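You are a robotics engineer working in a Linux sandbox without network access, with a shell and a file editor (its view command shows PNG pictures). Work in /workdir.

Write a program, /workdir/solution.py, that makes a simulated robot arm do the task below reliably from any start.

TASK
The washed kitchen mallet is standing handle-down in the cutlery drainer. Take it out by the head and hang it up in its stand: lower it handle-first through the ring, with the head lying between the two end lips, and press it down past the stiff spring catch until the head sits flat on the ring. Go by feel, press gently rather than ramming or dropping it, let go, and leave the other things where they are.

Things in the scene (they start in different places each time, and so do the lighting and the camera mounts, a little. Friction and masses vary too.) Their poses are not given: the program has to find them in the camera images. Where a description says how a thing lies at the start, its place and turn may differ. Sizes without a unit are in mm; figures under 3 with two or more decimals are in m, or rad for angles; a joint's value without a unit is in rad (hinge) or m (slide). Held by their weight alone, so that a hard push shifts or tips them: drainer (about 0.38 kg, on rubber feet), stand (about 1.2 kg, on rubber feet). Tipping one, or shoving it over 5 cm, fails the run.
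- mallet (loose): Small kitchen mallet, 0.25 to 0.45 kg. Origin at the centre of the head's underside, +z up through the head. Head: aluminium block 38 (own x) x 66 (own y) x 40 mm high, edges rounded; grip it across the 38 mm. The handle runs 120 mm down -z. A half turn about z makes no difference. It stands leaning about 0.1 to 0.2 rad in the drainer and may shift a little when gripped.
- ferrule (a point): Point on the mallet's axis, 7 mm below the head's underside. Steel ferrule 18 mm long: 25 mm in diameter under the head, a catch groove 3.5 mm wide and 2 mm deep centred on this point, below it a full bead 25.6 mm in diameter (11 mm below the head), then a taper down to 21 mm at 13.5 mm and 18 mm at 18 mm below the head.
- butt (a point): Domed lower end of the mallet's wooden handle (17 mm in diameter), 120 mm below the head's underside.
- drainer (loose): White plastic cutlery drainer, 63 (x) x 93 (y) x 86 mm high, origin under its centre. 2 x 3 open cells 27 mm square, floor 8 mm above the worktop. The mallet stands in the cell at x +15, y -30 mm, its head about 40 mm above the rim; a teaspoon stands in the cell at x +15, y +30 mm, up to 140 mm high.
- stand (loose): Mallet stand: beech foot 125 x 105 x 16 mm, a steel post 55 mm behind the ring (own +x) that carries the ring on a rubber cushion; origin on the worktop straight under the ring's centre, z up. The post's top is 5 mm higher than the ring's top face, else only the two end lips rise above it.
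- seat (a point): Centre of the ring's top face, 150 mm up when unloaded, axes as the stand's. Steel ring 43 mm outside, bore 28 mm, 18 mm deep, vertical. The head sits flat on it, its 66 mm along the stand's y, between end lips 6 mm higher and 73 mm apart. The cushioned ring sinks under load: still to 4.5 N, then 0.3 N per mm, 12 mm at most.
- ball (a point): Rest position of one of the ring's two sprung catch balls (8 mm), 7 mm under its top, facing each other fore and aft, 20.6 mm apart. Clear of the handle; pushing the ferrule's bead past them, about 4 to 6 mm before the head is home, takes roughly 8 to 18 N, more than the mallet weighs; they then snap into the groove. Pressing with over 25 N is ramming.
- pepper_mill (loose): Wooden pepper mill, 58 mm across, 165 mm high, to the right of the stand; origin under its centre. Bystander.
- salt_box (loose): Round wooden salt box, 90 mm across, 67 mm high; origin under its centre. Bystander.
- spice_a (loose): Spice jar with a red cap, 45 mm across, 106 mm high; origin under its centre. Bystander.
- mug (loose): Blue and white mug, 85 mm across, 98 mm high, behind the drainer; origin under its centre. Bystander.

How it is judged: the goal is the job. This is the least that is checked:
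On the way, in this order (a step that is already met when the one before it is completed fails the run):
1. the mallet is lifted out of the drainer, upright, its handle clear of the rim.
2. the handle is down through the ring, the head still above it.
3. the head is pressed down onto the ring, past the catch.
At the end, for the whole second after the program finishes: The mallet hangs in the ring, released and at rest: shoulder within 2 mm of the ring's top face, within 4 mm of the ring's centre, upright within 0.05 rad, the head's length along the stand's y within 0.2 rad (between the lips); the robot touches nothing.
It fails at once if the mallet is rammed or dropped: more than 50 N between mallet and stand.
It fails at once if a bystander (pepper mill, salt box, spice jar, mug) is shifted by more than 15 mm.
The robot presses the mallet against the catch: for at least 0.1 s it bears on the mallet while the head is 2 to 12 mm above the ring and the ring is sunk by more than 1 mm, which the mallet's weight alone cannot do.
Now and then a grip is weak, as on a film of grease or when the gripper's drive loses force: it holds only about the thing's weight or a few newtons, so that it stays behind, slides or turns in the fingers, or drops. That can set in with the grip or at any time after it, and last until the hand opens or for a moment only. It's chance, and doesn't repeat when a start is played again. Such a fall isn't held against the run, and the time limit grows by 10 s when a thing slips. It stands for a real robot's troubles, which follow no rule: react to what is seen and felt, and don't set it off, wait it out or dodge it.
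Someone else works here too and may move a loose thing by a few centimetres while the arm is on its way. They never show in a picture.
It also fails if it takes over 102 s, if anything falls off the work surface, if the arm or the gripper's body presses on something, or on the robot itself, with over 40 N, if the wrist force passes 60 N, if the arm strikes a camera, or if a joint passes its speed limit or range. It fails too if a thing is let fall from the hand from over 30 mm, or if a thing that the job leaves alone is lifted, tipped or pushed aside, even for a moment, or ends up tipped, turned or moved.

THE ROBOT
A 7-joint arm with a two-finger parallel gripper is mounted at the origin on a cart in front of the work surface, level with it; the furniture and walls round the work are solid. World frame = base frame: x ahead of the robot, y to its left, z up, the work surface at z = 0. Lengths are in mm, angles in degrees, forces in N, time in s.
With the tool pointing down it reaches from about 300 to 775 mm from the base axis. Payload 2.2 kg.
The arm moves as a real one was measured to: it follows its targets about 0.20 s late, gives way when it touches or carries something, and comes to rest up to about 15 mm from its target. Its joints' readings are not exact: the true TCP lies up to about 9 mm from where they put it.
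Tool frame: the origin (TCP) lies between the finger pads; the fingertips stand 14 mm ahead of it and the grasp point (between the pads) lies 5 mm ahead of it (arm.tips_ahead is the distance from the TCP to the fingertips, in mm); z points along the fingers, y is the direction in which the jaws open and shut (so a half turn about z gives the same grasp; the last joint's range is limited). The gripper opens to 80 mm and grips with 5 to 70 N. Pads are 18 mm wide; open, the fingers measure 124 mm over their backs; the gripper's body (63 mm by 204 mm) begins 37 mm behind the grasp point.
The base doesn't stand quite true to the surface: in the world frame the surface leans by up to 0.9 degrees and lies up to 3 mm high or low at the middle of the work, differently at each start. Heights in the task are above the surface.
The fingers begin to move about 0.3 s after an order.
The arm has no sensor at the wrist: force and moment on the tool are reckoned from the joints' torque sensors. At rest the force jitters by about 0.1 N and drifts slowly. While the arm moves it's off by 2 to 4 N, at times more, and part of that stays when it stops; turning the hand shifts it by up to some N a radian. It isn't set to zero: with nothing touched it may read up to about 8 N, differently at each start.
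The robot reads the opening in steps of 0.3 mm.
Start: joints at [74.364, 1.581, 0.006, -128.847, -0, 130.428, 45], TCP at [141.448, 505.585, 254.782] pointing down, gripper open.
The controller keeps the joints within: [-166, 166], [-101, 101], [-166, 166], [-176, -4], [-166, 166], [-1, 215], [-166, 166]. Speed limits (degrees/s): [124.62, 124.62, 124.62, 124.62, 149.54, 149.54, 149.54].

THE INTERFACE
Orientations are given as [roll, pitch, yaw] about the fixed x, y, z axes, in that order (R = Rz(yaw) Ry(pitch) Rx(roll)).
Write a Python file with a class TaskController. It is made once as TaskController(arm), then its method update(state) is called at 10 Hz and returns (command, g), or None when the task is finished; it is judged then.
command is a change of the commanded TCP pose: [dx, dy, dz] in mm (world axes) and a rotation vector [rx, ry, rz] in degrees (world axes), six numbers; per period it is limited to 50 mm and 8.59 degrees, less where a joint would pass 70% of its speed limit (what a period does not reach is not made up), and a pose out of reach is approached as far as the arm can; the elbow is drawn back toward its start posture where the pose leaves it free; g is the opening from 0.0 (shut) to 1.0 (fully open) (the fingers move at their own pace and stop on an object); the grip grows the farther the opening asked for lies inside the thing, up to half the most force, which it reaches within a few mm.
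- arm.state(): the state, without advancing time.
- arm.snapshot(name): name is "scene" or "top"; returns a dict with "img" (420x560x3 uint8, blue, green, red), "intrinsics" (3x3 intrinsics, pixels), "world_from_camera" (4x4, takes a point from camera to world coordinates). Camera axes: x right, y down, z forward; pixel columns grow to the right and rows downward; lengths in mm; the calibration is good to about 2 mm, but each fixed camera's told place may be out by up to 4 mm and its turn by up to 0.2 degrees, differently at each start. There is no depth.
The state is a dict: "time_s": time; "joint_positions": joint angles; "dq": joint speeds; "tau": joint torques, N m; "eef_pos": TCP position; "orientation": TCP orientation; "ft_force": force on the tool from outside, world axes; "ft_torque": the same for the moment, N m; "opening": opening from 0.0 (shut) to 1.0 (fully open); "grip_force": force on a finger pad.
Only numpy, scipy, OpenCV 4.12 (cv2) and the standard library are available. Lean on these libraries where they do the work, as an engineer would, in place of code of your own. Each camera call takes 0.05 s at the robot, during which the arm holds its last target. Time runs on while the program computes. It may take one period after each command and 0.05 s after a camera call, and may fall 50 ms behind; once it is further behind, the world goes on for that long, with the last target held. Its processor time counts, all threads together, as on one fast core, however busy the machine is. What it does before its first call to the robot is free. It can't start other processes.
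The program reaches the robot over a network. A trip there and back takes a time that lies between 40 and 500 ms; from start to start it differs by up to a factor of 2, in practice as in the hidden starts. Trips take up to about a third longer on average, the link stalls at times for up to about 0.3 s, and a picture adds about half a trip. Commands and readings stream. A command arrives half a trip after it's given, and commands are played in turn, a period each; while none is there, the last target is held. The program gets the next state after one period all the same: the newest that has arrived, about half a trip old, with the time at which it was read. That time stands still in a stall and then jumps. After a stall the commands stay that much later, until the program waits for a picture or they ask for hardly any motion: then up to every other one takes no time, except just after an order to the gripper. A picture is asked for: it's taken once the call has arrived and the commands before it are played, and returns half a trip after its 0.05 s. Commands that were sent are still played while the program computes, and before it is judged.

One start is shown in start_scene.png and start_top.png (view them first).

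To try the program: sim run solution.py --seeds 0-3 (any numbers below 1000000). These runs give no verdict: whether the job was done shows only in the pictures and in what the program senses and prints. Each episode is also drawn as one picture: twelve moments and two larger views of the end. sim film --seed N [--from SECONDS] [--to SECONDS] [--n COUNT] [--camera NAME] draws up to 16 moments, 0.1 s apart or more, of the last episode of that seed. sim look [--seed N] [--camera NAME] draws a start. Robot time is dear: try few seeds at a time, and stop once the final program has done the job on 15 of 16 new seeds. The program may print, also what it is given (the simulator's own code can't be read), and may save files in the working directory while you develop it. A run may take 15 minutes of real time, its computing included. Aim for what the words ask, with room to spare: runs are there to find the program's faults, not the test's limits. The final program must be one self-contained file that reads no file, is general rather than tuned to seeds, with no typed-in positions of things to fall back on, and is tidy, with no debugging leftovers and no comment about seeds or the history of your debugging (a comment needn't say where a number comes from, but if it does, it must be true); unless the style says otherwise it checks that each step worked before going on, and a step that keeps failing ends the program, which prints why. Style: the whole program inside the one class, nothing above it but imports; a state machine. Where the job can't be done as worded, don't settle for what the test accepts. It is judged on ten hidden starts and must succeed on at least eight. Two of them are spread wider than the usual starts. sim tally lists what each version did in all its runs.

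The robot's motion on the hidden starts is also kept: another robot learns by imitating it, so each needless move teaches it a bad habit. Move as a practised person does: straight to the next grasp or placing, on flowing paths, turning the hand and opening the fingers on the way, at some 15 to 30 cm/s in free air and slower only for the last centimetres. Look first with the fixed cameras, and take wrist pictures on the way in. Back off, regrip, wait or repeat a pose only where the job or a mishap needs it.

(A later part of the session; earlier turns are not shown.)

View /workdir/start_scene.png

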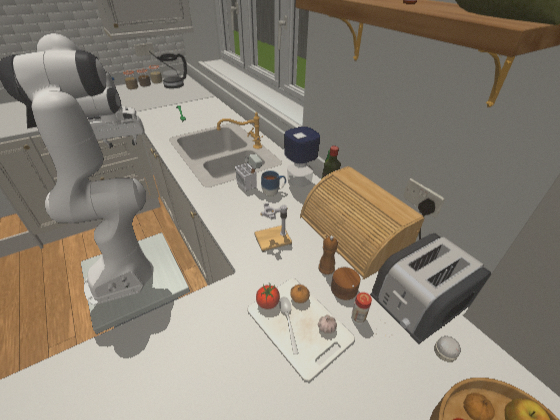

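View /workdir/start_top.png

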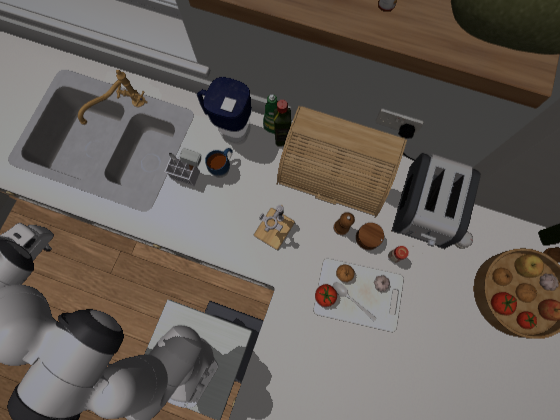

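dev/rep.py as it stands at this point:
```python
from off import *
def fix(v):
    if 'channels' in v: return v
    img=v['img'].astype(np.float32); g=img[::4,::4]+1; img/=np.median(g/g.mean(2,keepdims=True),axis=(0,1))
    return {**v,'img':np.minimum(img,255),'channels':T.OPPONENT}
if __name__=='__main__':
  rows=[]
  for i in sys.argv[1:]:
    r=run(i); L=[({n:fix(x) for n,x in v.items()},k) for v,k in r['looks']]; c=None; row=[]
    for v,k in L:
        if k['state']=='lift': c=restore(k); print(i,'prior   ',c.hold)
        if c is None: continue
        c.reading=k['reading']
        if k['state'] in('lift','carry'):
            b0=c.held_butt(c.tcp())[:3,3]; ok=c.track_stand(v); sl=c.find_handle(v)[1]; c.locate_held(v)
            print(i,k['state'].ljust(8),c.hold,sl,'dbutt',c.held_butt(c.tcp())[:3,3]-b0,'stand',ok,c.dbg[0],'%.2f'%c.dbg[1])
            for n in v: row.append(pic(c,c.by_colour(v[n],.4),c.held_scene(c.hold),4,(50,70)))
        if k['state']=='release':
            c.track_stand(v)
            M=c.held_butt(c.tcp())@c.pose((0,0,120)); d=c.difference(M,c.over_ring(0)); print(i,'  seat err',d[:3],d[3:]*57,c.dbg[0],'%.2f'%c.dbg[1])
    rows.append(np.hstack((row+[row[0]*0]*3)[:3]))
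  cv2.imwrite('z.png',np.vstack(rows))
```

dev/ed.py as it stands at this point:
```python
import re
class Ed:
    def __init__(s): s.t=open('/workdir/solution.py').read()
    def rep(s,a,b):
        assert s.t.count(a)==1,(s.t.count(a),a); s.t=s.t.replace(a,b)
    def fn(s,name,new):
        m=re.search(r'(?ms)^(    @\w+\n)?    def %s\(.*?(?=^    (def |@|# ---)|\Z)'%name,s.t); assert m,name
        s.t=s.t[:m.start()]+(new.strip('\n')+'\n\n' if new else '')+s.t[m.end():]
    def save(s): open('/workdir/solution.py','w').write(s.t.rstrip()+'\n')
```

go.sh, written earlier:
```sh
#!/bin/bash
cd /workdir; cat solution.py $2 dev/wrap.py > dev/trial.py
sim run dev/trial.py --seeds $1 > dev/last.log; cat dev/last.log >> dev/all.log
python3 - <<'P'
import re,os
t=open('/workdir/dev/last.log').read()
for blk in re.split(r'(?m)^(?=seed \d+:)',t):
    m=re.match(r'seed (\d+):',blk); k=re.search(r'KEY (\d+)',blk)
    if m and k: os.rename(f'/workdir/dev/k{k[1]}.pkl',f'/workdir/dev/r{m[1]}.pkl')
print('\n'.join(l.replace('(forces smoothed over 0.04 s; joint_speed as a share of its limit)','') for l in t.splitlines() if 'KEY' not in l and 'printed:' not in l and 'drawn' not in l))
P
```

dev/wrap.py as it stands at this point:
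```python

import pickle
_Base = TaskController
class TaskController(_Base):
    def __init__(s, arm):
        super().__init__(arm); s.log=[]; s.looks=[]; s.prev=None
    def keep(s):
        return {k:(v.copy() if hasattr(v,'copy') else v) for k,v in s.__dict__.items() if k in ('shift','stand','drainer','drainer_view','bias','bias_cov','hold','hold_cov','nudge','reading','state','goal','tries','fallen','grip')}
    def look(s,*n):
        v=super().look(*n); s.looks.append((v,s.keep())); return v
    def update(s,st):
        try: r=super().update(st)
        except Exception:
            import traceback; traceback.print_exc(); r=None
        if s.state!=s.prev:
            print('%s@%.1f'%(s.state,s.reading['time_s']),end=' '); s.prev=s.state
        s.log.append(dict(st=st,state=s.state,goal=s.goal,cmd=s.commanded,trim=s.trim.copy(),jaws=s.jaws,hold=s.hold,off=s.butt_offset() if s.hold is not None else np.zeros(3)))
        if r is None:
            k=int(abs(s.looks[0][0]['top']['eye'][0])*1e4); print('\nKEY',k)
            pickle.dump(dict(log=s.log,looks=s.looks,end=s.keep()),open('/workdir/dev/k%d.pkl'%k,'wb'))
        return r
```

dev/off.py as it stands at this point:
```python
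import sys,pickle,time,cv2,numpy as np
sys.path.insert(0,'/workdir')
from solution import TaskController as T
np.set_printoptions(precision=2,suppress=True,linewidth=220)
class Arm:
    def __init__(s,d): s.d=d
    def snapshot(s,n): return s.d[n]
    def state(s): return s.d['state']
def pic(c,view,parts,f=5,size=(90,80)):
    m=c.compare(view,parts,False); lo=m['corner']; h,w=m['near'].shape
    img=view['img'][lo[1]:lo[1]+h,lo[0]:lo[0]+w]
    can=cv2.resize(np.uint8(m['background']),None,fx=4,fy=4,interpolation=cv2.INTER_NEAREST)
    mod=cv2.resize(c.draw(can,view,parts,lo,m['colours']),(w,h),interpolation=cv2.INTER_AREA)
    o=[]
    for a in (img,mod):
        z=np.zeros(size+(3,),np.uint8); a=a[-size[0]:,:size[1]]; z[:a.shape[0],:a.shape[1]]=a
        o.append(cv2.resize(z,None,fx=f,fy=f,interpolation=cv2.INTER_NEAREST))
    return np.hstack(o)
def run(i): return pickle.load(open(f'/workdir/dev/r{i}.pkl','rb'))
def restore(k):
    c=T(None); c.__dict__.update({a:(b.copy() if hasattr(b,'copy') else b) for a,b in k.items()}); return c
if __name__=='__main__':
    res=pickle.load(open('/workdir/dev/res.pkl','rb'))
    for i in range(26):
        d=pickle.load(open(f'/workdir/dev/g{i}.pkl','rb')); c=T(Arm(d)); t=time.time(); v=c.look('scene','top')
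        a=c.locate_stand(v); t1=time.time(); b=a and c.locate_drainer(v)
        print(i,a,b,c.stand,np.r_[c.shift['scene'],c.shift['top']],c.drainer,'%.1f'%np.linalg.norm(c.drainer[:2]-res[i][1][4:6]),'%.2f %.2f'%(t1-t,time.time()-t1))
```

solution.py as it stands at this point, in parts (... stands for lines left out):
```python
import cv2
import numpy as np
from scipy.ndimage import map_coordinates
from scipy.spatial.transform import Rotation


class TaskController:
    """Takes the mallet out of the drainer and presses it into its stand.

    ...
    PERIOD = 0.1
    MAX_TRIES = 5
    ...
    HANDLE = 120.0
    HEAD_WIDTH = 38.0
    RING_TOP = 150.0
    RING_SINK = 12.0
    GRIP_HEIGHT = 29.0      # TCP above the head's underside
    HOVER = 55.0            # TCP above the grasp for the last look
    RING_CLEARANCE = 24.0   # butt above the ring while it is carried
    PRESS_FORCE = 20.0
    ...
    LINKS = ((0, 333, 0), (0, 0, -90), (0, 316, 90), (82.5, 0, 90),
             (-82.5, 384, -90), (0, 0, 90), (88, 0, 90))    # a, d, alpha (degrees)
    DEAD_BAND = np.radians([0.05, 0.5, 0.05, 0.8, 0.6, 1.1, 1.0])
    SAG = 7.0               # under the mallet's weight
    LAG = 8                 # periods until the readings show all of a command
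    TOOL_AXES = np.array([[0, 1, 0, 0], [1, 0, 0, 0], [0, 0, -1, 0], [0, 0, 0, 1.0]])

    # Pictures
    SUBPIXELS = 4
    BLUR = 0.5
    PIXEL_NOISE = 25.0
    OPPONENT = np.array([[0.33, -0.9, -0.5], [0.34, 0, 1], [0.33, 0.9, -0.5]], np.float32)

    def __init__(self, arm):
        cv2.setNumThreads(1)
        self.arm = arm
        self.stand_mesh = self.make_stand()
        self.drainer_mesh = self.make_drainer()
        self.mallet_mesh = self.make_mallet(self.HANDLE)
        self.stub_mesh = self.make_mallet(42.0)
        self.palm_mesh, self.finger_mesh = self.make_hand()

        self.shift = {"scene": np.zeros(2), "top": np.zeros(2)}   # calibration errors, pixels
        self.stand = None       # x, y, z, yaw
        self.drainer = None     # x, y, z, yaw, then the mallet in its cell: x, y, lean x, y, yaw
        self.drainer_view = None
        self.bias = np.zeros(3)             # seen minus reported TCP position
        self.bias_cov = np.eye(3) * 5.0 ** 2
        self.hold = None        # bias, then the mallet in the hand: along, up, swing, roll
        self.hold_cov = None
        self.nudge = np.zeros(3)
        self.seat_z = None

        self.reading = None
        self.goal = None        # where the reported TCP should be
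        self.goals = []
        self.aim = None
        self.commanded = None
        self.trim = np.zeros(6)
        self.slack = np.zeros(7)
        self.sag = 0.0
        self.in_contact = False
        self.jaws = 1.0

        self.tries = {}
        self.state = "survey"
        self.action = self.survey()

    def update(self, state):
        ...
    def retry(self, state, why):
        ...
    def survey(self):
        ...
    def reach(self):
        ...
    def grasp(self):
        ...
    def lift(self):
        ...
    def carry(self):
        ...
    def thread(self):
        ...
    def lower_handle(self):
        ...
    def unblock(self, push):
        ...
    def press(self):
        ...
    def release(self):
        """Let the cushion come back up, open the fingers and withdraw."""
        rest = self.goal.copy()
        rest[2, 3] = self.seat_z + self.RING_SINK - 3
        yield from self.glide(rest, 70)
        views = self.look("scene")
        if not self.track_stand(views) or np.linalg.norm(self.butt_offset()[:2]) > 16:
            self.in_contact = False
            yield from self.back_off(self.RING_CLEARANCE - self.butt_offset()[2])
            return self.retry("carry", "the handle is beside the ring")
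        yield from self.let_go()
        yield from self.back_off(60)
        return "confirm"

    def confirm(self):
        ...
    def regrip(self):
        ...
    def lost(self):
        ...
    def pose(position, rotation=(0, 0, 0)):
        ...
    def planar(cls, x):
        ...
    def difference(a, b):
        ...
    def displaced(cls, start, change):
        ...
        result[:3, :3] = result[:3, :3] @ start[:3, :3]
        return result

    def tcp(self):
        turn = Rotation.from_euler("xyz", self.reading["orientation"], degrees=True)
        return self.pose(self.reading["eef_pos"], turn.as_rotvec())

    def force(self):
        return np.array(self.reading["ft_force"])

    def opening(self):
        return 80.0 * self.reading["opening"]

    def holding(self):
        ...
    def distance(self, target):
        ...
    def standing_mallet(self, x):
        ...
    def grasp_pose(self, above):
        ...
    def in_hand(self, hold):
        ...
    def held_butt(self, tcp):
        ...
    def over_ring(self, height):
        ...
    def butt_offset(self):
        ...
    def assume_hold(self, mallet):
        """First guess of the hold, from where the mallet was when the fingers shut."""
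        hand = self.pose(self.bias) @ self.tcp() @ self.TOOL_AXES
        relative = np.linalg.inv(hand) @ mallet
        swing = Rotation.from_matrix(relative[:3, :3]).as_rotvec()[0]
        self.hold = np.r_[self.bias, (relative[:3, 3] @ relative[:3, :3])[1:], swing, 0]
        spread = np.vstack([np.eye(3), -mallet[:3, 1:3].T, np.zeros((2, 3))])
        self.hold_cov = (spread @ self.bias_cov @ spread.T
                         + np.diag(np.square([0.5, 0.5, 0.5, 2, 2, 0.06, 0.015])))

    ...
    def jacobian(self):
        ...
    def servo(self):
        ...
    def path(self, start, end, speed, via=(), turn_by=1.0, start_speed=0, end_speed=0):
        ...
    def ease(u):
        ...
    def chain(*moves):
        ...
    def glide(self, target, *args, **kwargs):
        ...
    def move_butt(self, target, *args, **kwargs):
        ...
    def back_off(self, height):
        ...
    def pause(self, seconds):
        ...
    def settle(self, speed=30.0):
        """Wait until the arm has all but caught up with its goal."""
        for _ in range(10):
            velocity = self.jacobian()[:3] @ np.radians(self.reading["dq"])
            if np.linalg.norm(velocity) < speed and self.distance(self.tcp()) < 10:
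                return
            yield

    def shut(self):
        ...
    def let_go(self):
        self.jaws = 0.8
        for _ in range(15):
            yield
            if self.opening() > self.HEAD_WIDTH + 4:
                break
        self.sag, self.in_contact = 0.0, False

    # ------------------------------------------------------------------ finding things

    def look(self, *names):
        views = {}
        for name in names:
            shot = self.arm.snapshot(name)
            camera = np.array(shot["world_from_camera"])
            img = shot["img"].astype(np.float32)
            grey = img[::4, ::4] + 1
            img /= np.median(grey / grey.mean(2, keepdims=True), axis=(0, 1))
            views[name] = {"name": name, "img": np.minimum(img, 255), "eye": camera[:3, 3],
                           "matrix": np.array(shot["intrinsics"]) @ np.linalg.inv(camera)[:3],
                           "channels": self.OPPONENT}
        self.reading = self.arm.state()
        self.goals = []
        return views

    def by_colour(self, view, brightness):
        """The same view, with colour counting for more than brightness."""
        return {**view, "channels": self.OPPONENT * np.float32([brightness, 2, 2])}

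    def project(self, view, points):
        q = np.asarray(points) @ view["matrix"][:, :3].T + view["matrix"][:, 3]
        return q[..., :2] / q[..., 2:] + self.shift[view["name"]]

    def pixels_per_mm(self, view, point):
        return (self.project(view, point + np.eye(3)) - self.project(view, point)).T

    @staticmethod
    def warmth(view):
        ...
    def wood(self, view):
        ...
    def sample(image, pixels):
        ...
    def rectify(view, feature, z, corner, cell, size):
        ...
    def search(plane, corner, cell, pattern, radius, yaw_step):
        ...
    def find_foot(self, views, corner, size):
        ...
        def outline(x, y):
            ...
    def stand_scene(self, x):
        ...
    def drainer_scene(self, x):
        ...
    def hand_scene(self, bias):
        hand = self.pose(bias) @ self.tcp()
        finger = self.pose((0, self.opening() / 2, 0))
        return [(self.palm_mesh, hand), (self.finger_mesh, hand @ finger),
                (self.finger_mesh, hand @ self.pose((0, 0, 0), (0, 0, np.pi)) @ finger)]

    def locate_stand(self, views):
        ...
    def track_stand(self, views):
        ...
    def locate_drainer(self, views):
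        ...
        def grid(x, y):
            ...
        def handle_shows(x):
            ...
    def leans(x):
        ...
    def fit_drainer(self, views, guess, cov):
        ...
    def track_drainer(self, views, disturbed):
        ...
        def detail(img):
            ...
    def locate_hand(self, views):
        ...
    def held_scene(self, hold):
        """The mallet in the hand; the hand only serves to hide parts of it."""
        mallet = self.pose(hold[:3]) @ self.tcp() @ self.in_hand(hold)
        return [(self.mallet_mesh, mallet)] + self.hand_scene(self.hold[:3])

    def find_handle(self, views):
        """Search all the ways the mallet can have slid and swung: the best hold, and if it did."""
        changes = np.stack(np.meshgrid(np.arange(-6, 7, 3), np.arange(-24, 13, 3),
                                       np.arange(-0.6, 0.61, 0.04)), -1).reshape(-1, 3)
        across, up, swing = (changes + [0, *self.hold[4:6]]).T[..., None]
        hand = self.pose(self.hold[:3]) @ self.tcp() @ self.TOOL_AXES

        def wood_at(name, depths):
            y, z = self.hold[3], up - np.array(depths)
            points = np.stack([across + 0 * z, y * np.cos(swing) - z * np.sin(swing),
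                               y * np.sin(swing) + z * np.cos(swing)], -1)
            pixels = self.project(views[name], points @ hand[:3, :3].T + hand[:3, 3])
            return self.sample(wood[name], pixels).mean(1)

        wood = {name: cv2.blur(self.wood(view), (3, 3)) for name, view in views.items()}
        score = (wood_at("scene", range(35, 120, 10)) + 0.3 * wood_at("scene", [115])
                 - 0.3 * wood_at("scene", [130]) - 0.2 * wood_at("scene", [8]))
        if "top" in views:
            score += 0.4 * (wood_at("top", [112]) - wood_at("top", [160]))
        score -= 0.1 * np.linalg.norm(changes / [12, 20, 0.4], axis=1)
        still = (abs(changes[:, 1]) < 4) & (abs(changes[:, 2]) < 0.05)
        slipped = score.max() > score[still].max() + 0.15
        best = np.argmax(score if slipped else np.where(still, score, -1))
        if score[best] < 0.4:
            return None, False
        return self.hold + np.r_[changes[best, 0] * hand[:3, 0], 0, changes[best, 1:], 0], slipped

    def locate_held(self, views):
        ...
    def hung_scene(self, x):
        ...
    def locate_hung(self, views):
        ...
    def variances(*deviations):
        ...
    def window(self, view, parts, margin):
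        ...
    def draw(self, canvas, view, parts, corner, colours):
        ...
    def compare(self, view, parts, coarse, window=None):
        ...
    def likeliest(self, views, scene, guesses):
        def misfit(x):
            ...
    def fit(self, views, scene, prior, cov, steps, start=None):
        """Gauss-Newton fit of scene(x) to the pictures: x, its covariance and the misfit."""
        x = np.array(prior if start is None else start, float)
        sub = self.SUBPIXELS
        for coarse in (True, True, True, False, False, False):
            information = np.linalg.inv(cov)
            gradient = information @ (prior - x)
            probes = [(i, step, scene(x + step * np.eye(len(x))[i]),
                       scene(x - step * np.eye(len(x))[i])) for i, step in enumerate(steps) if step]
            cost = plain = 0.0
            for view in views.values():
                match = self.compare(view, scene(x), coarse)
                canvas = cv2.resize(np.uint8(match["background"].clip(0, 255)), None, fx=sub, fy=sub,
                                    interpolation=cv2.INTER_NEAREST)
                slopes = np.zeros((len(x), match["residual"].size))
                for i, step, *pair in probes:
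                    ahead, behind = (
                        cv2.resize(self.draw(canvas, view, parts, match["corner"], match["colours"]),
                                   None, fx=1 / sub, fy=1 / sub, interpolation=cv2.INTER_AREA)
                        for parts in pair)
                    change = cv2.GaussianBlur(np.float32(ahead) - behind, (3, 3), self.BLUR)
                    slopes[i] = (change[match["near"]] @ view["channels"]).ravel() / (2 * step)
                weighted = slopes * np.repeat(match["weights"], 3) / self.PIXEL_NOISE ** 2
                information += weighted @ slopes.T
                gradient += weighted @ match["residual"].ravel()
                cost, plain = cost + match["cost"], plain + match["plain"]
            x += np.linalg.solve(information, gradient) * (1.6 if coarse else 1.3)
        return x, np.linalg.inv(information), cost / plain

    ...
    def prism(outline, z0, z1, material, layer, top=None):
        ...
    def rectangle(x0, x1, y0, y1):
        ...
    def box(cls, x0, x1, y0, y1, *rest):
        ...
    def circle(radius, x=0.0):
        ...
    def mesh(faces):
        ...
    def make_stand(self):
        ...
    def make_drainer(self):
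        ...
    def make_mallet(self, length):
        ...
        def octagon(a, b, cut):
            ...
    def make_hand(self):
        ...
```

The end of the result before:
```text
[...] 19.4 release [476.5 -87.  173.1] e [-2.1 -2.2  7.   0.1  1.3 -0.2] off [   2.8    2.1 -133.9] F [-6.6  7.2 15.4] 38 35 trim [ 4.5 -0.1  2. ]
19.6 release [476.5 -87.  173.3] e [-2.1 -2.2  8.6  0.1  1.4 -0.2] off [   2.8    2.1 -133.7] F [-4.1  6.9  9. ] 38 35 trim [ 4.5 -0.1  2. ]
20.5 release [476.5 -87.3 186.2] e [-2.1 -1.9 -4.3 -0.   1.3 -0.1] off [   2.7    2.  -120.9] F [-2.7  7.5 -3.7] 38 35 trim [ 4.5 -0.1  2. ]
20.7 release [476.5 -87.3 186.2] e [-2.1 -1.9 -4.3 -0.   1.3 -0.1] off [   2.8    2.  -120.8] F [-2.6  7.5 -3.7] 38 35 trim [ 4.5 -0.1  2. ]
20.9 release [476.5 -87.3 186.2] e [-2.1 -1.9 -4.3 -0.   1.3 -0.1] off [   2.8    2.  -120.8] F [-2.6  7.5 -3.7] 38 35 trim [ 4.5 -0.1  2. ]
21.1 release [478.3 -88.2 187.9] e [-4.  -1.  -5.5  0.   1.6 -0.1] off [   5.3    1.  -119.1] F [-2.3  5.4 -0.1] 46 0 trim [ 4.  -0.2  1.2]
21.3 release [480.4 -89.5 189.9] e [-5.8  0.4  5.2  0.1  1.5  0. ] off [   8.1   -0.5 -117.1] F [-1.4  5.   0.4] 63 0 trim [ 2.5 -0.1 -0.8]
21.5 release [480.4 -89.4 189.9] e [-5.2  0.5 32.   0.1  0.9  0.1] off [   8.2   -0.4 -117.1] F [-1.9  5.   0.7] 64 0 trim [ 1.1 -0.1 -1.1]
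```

```bash
cd /workdir/dev; cat > hb.py <<'E'
from rep import *
rows=[]
for i in sys.argv[1:]:
    r=run(i); row=[]
    for v,k in r['looks'][1:]:
        c=restore(r['end']); c.reading=k['reading']; v={'scene':fix(v['scene'])}
        held=k['state'] in('lift','carry','release')
        f=(lambda b:c.hand_scene(b)+[(c.mallet_mesh,c.pose(b)@c.tcp()@c.in_hand(c.hold))]) if held else c.hand_scene
        b=np.zeros(3)
        for _ in range(3): b,_,m=c.fit(v,f,np.zeros(3),np.eye(3)*64,[1.5]*3,b)
        A=c.pixels_per_mm(v['scene'],c.tcp()[:3,3]); px=A@b/np.linalg.norm(A,axis=1)
        print(i,k['state'].ljust(8),c.tcp()[:3,3],'right/down mm',px,'%.2f'%m)
        row.append(pic(c,v['scene'],f(b),3,(84,64)))
    rows.append(np.hstack(row[:2]+row[-3:]))
cv2.imwrite('z.png',np.vstack(rows))
E
python3 hb.py 3 4 5 6
```

View /workdir/dev/z.png

```text
3 reach    [475.73  14.89 209.44] right/down mm [-7.46 -4.62] 0.50
3 lift     [465.05  29.76 323.65] right/down mm [-5.18  1.47] 0.36
3 carry    [ 440.64 -119.08  320.34] right/down mm [-5.   -1.49] 0.37
3 carry    [429.66 -96.29 322.69] right/down mm [-4.64  0.95] 0.34
3 release  [431.09 -94.95 175.36] right/down mm [-4.67 -4.72] 0.41
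3 confirm  [429.13 -91.56 234.09] right/down mm [-1.17 -7.16] 0.44
4 reach    [495.5  168.05 208.24] right/down mm [-7.27 -4.66] 0.65
4 lift     [477.45 183.69 313.97] right/down mm [-8.48 -1.29] 0.40
4 carry    [ 548.41 -179.74  319.82] right/down mm [-7.26 -6.29] 0.34
4 release  [ 548.63 -180.72  181.29] right/down mm [-10.87  -3.31] 0.36
4 confirm  [ 546.8  -181.25  251.6 ] right/down mm [-7.28 -4.63] 0.48
5 reach    [592.33  -6.92 207.33] right/down mm [-9.2  -4.77] 0.57
5 lift     [579.28   1.02 321.42] right/down mm [-8.51  0.66] 0.40
5 carry    [440.65 -99.45 322.75] right/down mm [-5.86 -0.27] 0.32
5 release  [ 442.9  -106.89  184.55] right/down mm [-8.32 -4.07] 0.27
5 confirm  [ 438.91 -107.53  249.5 ] right/down mm [-4.29 -6.34] 0.41
6 reach    [508.14  61.22 208.76] right/down mm [-4.95 -2.81] 0.46
6 lift     [467.22  66.57 326.9 ] right/down mm [-5.18  0.77] 0.36
6 carry    [478.51 -87.27 330.57] right/down mm [-7.72  1.57] 0.45
6 release  [476.45 -87.31 186.16] right/down mm [-6.16 -1.71] 0.44
6 confirm  [475.69 -89.23 246.12] right/down mm [-7.74 -5.35] 0.45
```

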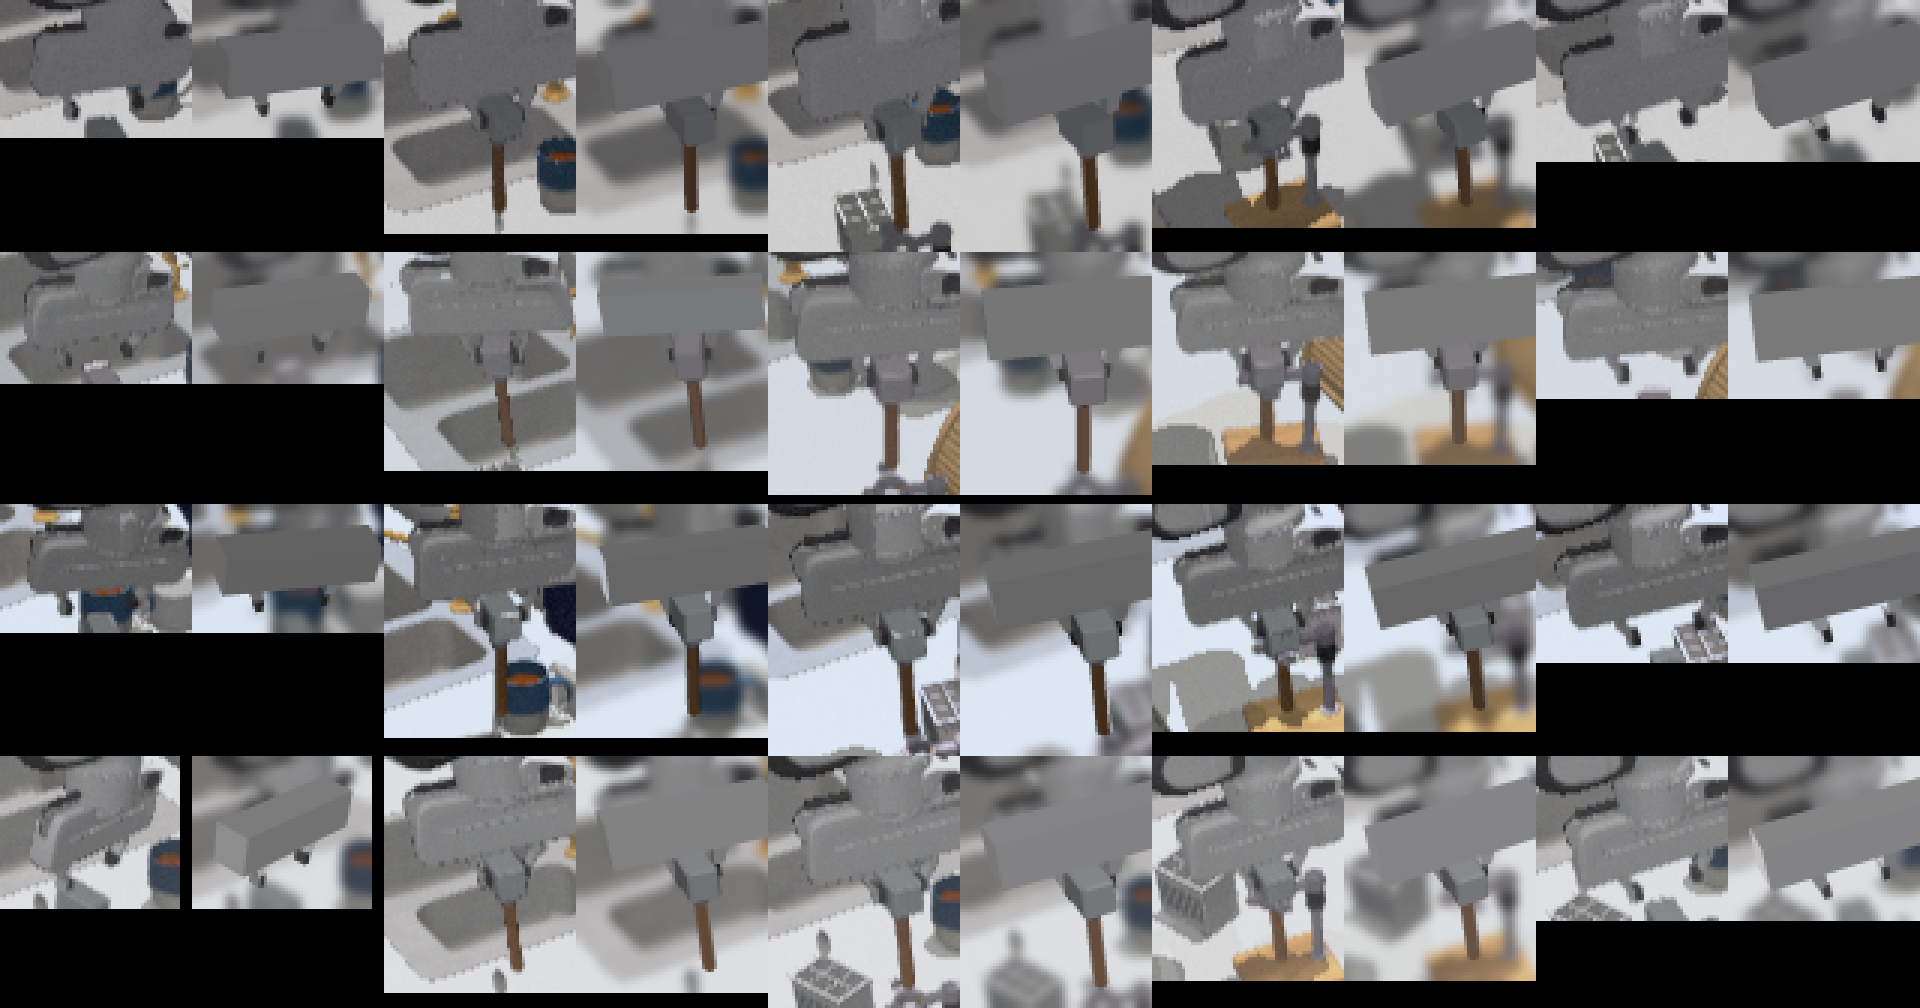

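```bash
cd /workdir/dev; python3 - <<'E'
from ed import *
e=Ed()
e.rep("from scipy.ndimage","from scipy.interpolate import CubicHermiteSpline\nfrom scipy.ndimage")
e.fn('look','''
    def look(self, *names):
        """Take pictures, and work out where the hand was when the last one was taken."""
        then, before, speed = self.reading["time_s"], self.tcp(), self.twist()
        views = {name: self.view(name, self.arm.snapshot(name)) for name in names}
        self.reading = self.arm.state()
        self.goals = []
        span = max(self.reading["time_s"] - then, 2 * self.PICTURE_AGE)
        way = CubicHermiteSpline([-span, 0], [self.difference(before, self.tcp()), np.zeros(6)],
                                 [speed, self.twist()])
        self.pictured_tcp = self.displaced(self.tcp(), way(-self.PICTURE_AGE))
        return views

    def view(self, name, shot):
        """A picture with the light's tint taken out, and its camera."""
        camera = np.array(shot["world_from_camera"])
        img = shot["img"].astype(np.float32)
        few = img[::4, ::4] + 1
        img /= np.median(few / few.mean(2, keepdims=True), axis=(0, 1))
        return {"name": name, "img": np.minimum(img, 255), "channels": self.OPPONENT,
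                "eye": camera[:3, 3],
                "matrix": np.array(shot["intrinsics"]) @ np.linalg.inv(camera)[:3]}
''')
e.rep("    SUBPIXELS = 4\n","    PICTURE_AGE = 0.14      # a picture is about this much older than the next reading\n    SUBPIXELS = 4\n")
e.rep("        self.reading = None\n","        self.reading = None\n        self.pictured_tcp = None\n")
e.rep("hand = self.pose(bias) @ self.tcp()","hand = self.pose(bias) @ self.pictured_tcp")
e.rep("mallet = self.pose(hold[:3]) @ self.tcp() @","mallet = self.pose(hold[:3]) @ self.pictured_tcp @")
e.rep("hand = self.pose(self.hold[:3]) @ self.tcp() @","hand = self.pose(self.hold[:3]) @ self.pictured_tcp @")
e.rep("    def force(self):",'''    def twist(self):
        return self.jacobian() @ np.radians(self.reading["dq"])

    def force(self):''')
e.rep('''            velocity = self.jacobian()[:3] @ np.radians(self.reading["dq"])
            if np.linalg.norm(velocity) <''','''            if np.linalg.norm(self.twist()[:3]) <''')
e.rep("2, 2, 0.06, 0.015]","2, 2, 0.06, 0.03]")
e.rep('''        for coarse in (True, True, True, False, False, False):
''','''        coarse = True
        for iteration in range(16):
''')
e.rep('''            x += np.linalg.solve(information, gradient) * (1.6 if coarse else 1.3)
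''','''            update = np.linalg.solve(information, gradient) * (1.6 if coarse else 1.3)
            x += update
            size = max(abs(update[i]) / step for i, step, *_ in probes)
            if not coarse and size < 0.12:
                break
            coarse = coarse and size > 0.3 and iteration < 7
''')
e.rep("self.seat_z + self.RING_SINK - 3","self.seat_z + self.RING_SINK / 2")
e.rep("        self.sag, self.in_contact = 0.0, False\n\n    # ---","        self.sag, self.trim = 0.0, np.zeros(6)\n\n    # ---")
e.save()
E
sed -i "s/'fallen','grip')/'fallen','grip','pictured_tcp')/" wrap.py
sed -i 's/c=T(Arm(d)); t=/c=T(Arm(d)); c.reading=d["state"]; t=/' off.py
sed -i "s/c.reading=k\['reading'\]/c.reading=k['reading']; c.pictured_tcp=k.get('pictured_tcp',c.tcp())/" rep.py lk.py hb.py
cat > sm.py <<'E'
from off import *
np.set_printoptions(precision=1)
for i in sys.argv[1:]:
    r=run(i); L=r['log']; th=[l for l in L if l['state']=='thread']; pr=[l for l in L if l['state']=='press']
    if not pr: print(i,'no press'); continue
    ent=min(th,key=lambda l:abs(l['off'][2]+3)); F=np.array([l['st']['ft_force'] for l in th]); F=F-F[0]
    g=[l for l in L if l['state']=='lift'][0]; gr=[l for l in L if l['state']=='grasp']; Fg=np.array([l['st']['ft_force'] for l in gr]); Fg=Fg-Fg[-8]
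    print(i,'grasp err',g['goal'][:3,3]-gr[-1]['st']['eef_pos'],'Fg',Fg[-1],'entry',ent['off'][:2],'Fth',np.abs(F).max(0),'seat',pr[-1]['off'],'bias',r['end']['bias'],'hold',r['end']['hold'][:5],r['end']['hold'][5:]*57)
E
./go.sh 7-14; python3 sm.py 7 8 9 10 11 12 13 14
```

```text
seed 7: ran (25.67 s, 1.48 s of it while the program computed)
  peaks : {'wrist_N': 1.49, 'joint_speed': 0.47}
    reach@0.8 Trying again: the mallet has moved.
    Trying again: the mallet has moved.
    Trying again: the mallet has moved.
    grasp@12.2 Trying again: the fingers did not get a firm hold of the head.
    reach@17.3 grasp@18.6 Giving up: the fingers did not get a firm hold of the head, 5 times.
    done@24.1 
seed 8: ran (26.57 s, 1.09 s of it while the program computed)
  peaks : {'wrist_N': 20.11, 'joint_speed': 0.33}
    reach@0.9 grasp@5.6 lift@8.4 carry@11.8 thread@14.5 press@17.7 release@21.0 confirm@24.1 hung (array([-0.45275071, -0.06873584]), np.float64(0.24850092438985383))
    done@25.1 
seed 9: ran (26.26 s, 1.32 s of it while the program computed)
  peaks : {'wrist_N': 18.45, 'joint_speed': 0.36}
    reach@0.8 grasp@4.5 lift@7.3 carry@10.6 thread@13.9 press@17.0 release@20.7 confirm@23.7 hung (array([-1.53611429, -0.09664583]), np.float64(0.31911005863300596))
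    done@24.7 
seed 10: ran (23.97 s, 0.62 s of it while the program computed)
  peaks : {'wrist_N': 16.91, 'joint_speed': 0.44}
    reach@0.5 grasp@4.1 lift@7.1 carry@10.1 thread@12.8 press@15.8 release@19.2 confirm@22.0 hung (array([ 1.13257547, -0.06572648]), np.float64(0.2528976987907188))
    done@22.6 
seed 11: ran (23.82 s, 1.1 s of it while the program computed)
  peaks : {'wrist_N': 21.32, 'joint_speed': 0.42}
    reach@0.5 grasp@4.5 lift@7.0 carry@10.3 thread@12.9 press@16.0 release@19.1 confirm@21.8 hung (array([0.01909149, 0.03014632]), np.float64(0.2091983566434274))
    done@22.5 
seed 12: ran (23.53 s, 0.9 s of it while the program computed)
  peaks : {'wrist_N': 18.4, 'joint_speed': 0.48}
    reach@0.5 grasp@3.9 lift@6.4 carry@9.3 thread@12.2 press@15.2 release@18.9 confirm@21.6 hung (array([0.06105907, 0.01276716]), np.float64(0.3089486339450349))
    done@22.2 
seed 13: ran (13.27 s, 1.28 s of it while the program computed)
  peaks : {'wrist_N': 1.46, 'joint_speed': 0.4}; upsets: ['stand was moved 32 mm at 3.4 s']
    reach@0.5 Trying again: the mallet has moved.
    Trying again: the mallet has moved.
    Trying again: the mallet has moved.
    Trying again: the mallet has moved.
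    Giving up: the mallet has moved, 5 times.
    done@11.6 
seed 14: ran (31.05 s, 1.1 s of it while the program computed)
  peaks : {'wrist_N': 1.54, 'joint_speed': 0.39}
    reach@0.5 Trying again: the mallet has moved.
    grasp@5.7 Trying again: the fingers did not get a firm hold of the head.
    reach@10.6 grasp@11.7 Trying again: the fingers did not get a firm hold of the head.
    reach@16.6 grasp@17.6 Trying again: the fingers did not get a firm hold of the head.
    reach@22.4 grasp@23.9 Giving up: the fingers did not get a firm hold of the head, 5 times.
    done@29.4 
8 run
7 no press
8 grasp err [-5.2  1.3  0.3] Fg [ 2.  -0.9 -2.4] entry [-3.5  1. ] Fth [1.9 2.  1.9] seat [   2.9    0.7 -131.1] bias [-2.4  4.4  4.4] hold [ -2.2   6.4   4.2   2.6 -30.4] [0.2 3.5]
9 grasp err [-3.4 -1.1 -0.2] Fg [-0.4 -1.2 -0.6] entry [-6.2  0.7] Fth [3.  2.  2.2] seat [   2.9    2.  -130.6] bias [-1.3  8.5  2.7] hold [ -2.3  10.5   1.1   0.6 -31.4] [0.4 0.3]
10 grasp err [-2.9 -0.7 -0.4] Fg [ 1.5 -0.5 -0.3] entry [-4.9  1.4] Fth [1.2 3.4 3. ] seat [   2.3   -0.9 -128.5] bias [-0.7 12.9 -0.5] hold [ -0.5  11.8   0.4   0.2 -31.2] [-1.9  1. ]
11 grasp err [-2.4  0.6  2. ] Fg [-0.3  1.8 -5.6] entry [-5.  -0.3] Fth [1.5 1.8 3.6] seat [   4.1    1.1 -131.7] bias [-8.5  7.9 -1.6] hold [ -5.9   9.7  -1.    0.7 -27.3] [-0.1 -1.6]
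12 grasp err [-1.2  0.3  4.4] Fg [ 0.1 -0.7 -2.9] entry [-8.   1.4] Fth [1.8 1.7 1.5] seat [   3.4    2.3 -133. ] bias [-0.  -0.9 -1.6] hold [ -2.8   1.6  -1.3   2.2 -25.7] [ 0.6 -0.6]
13 no press
14 no press
```

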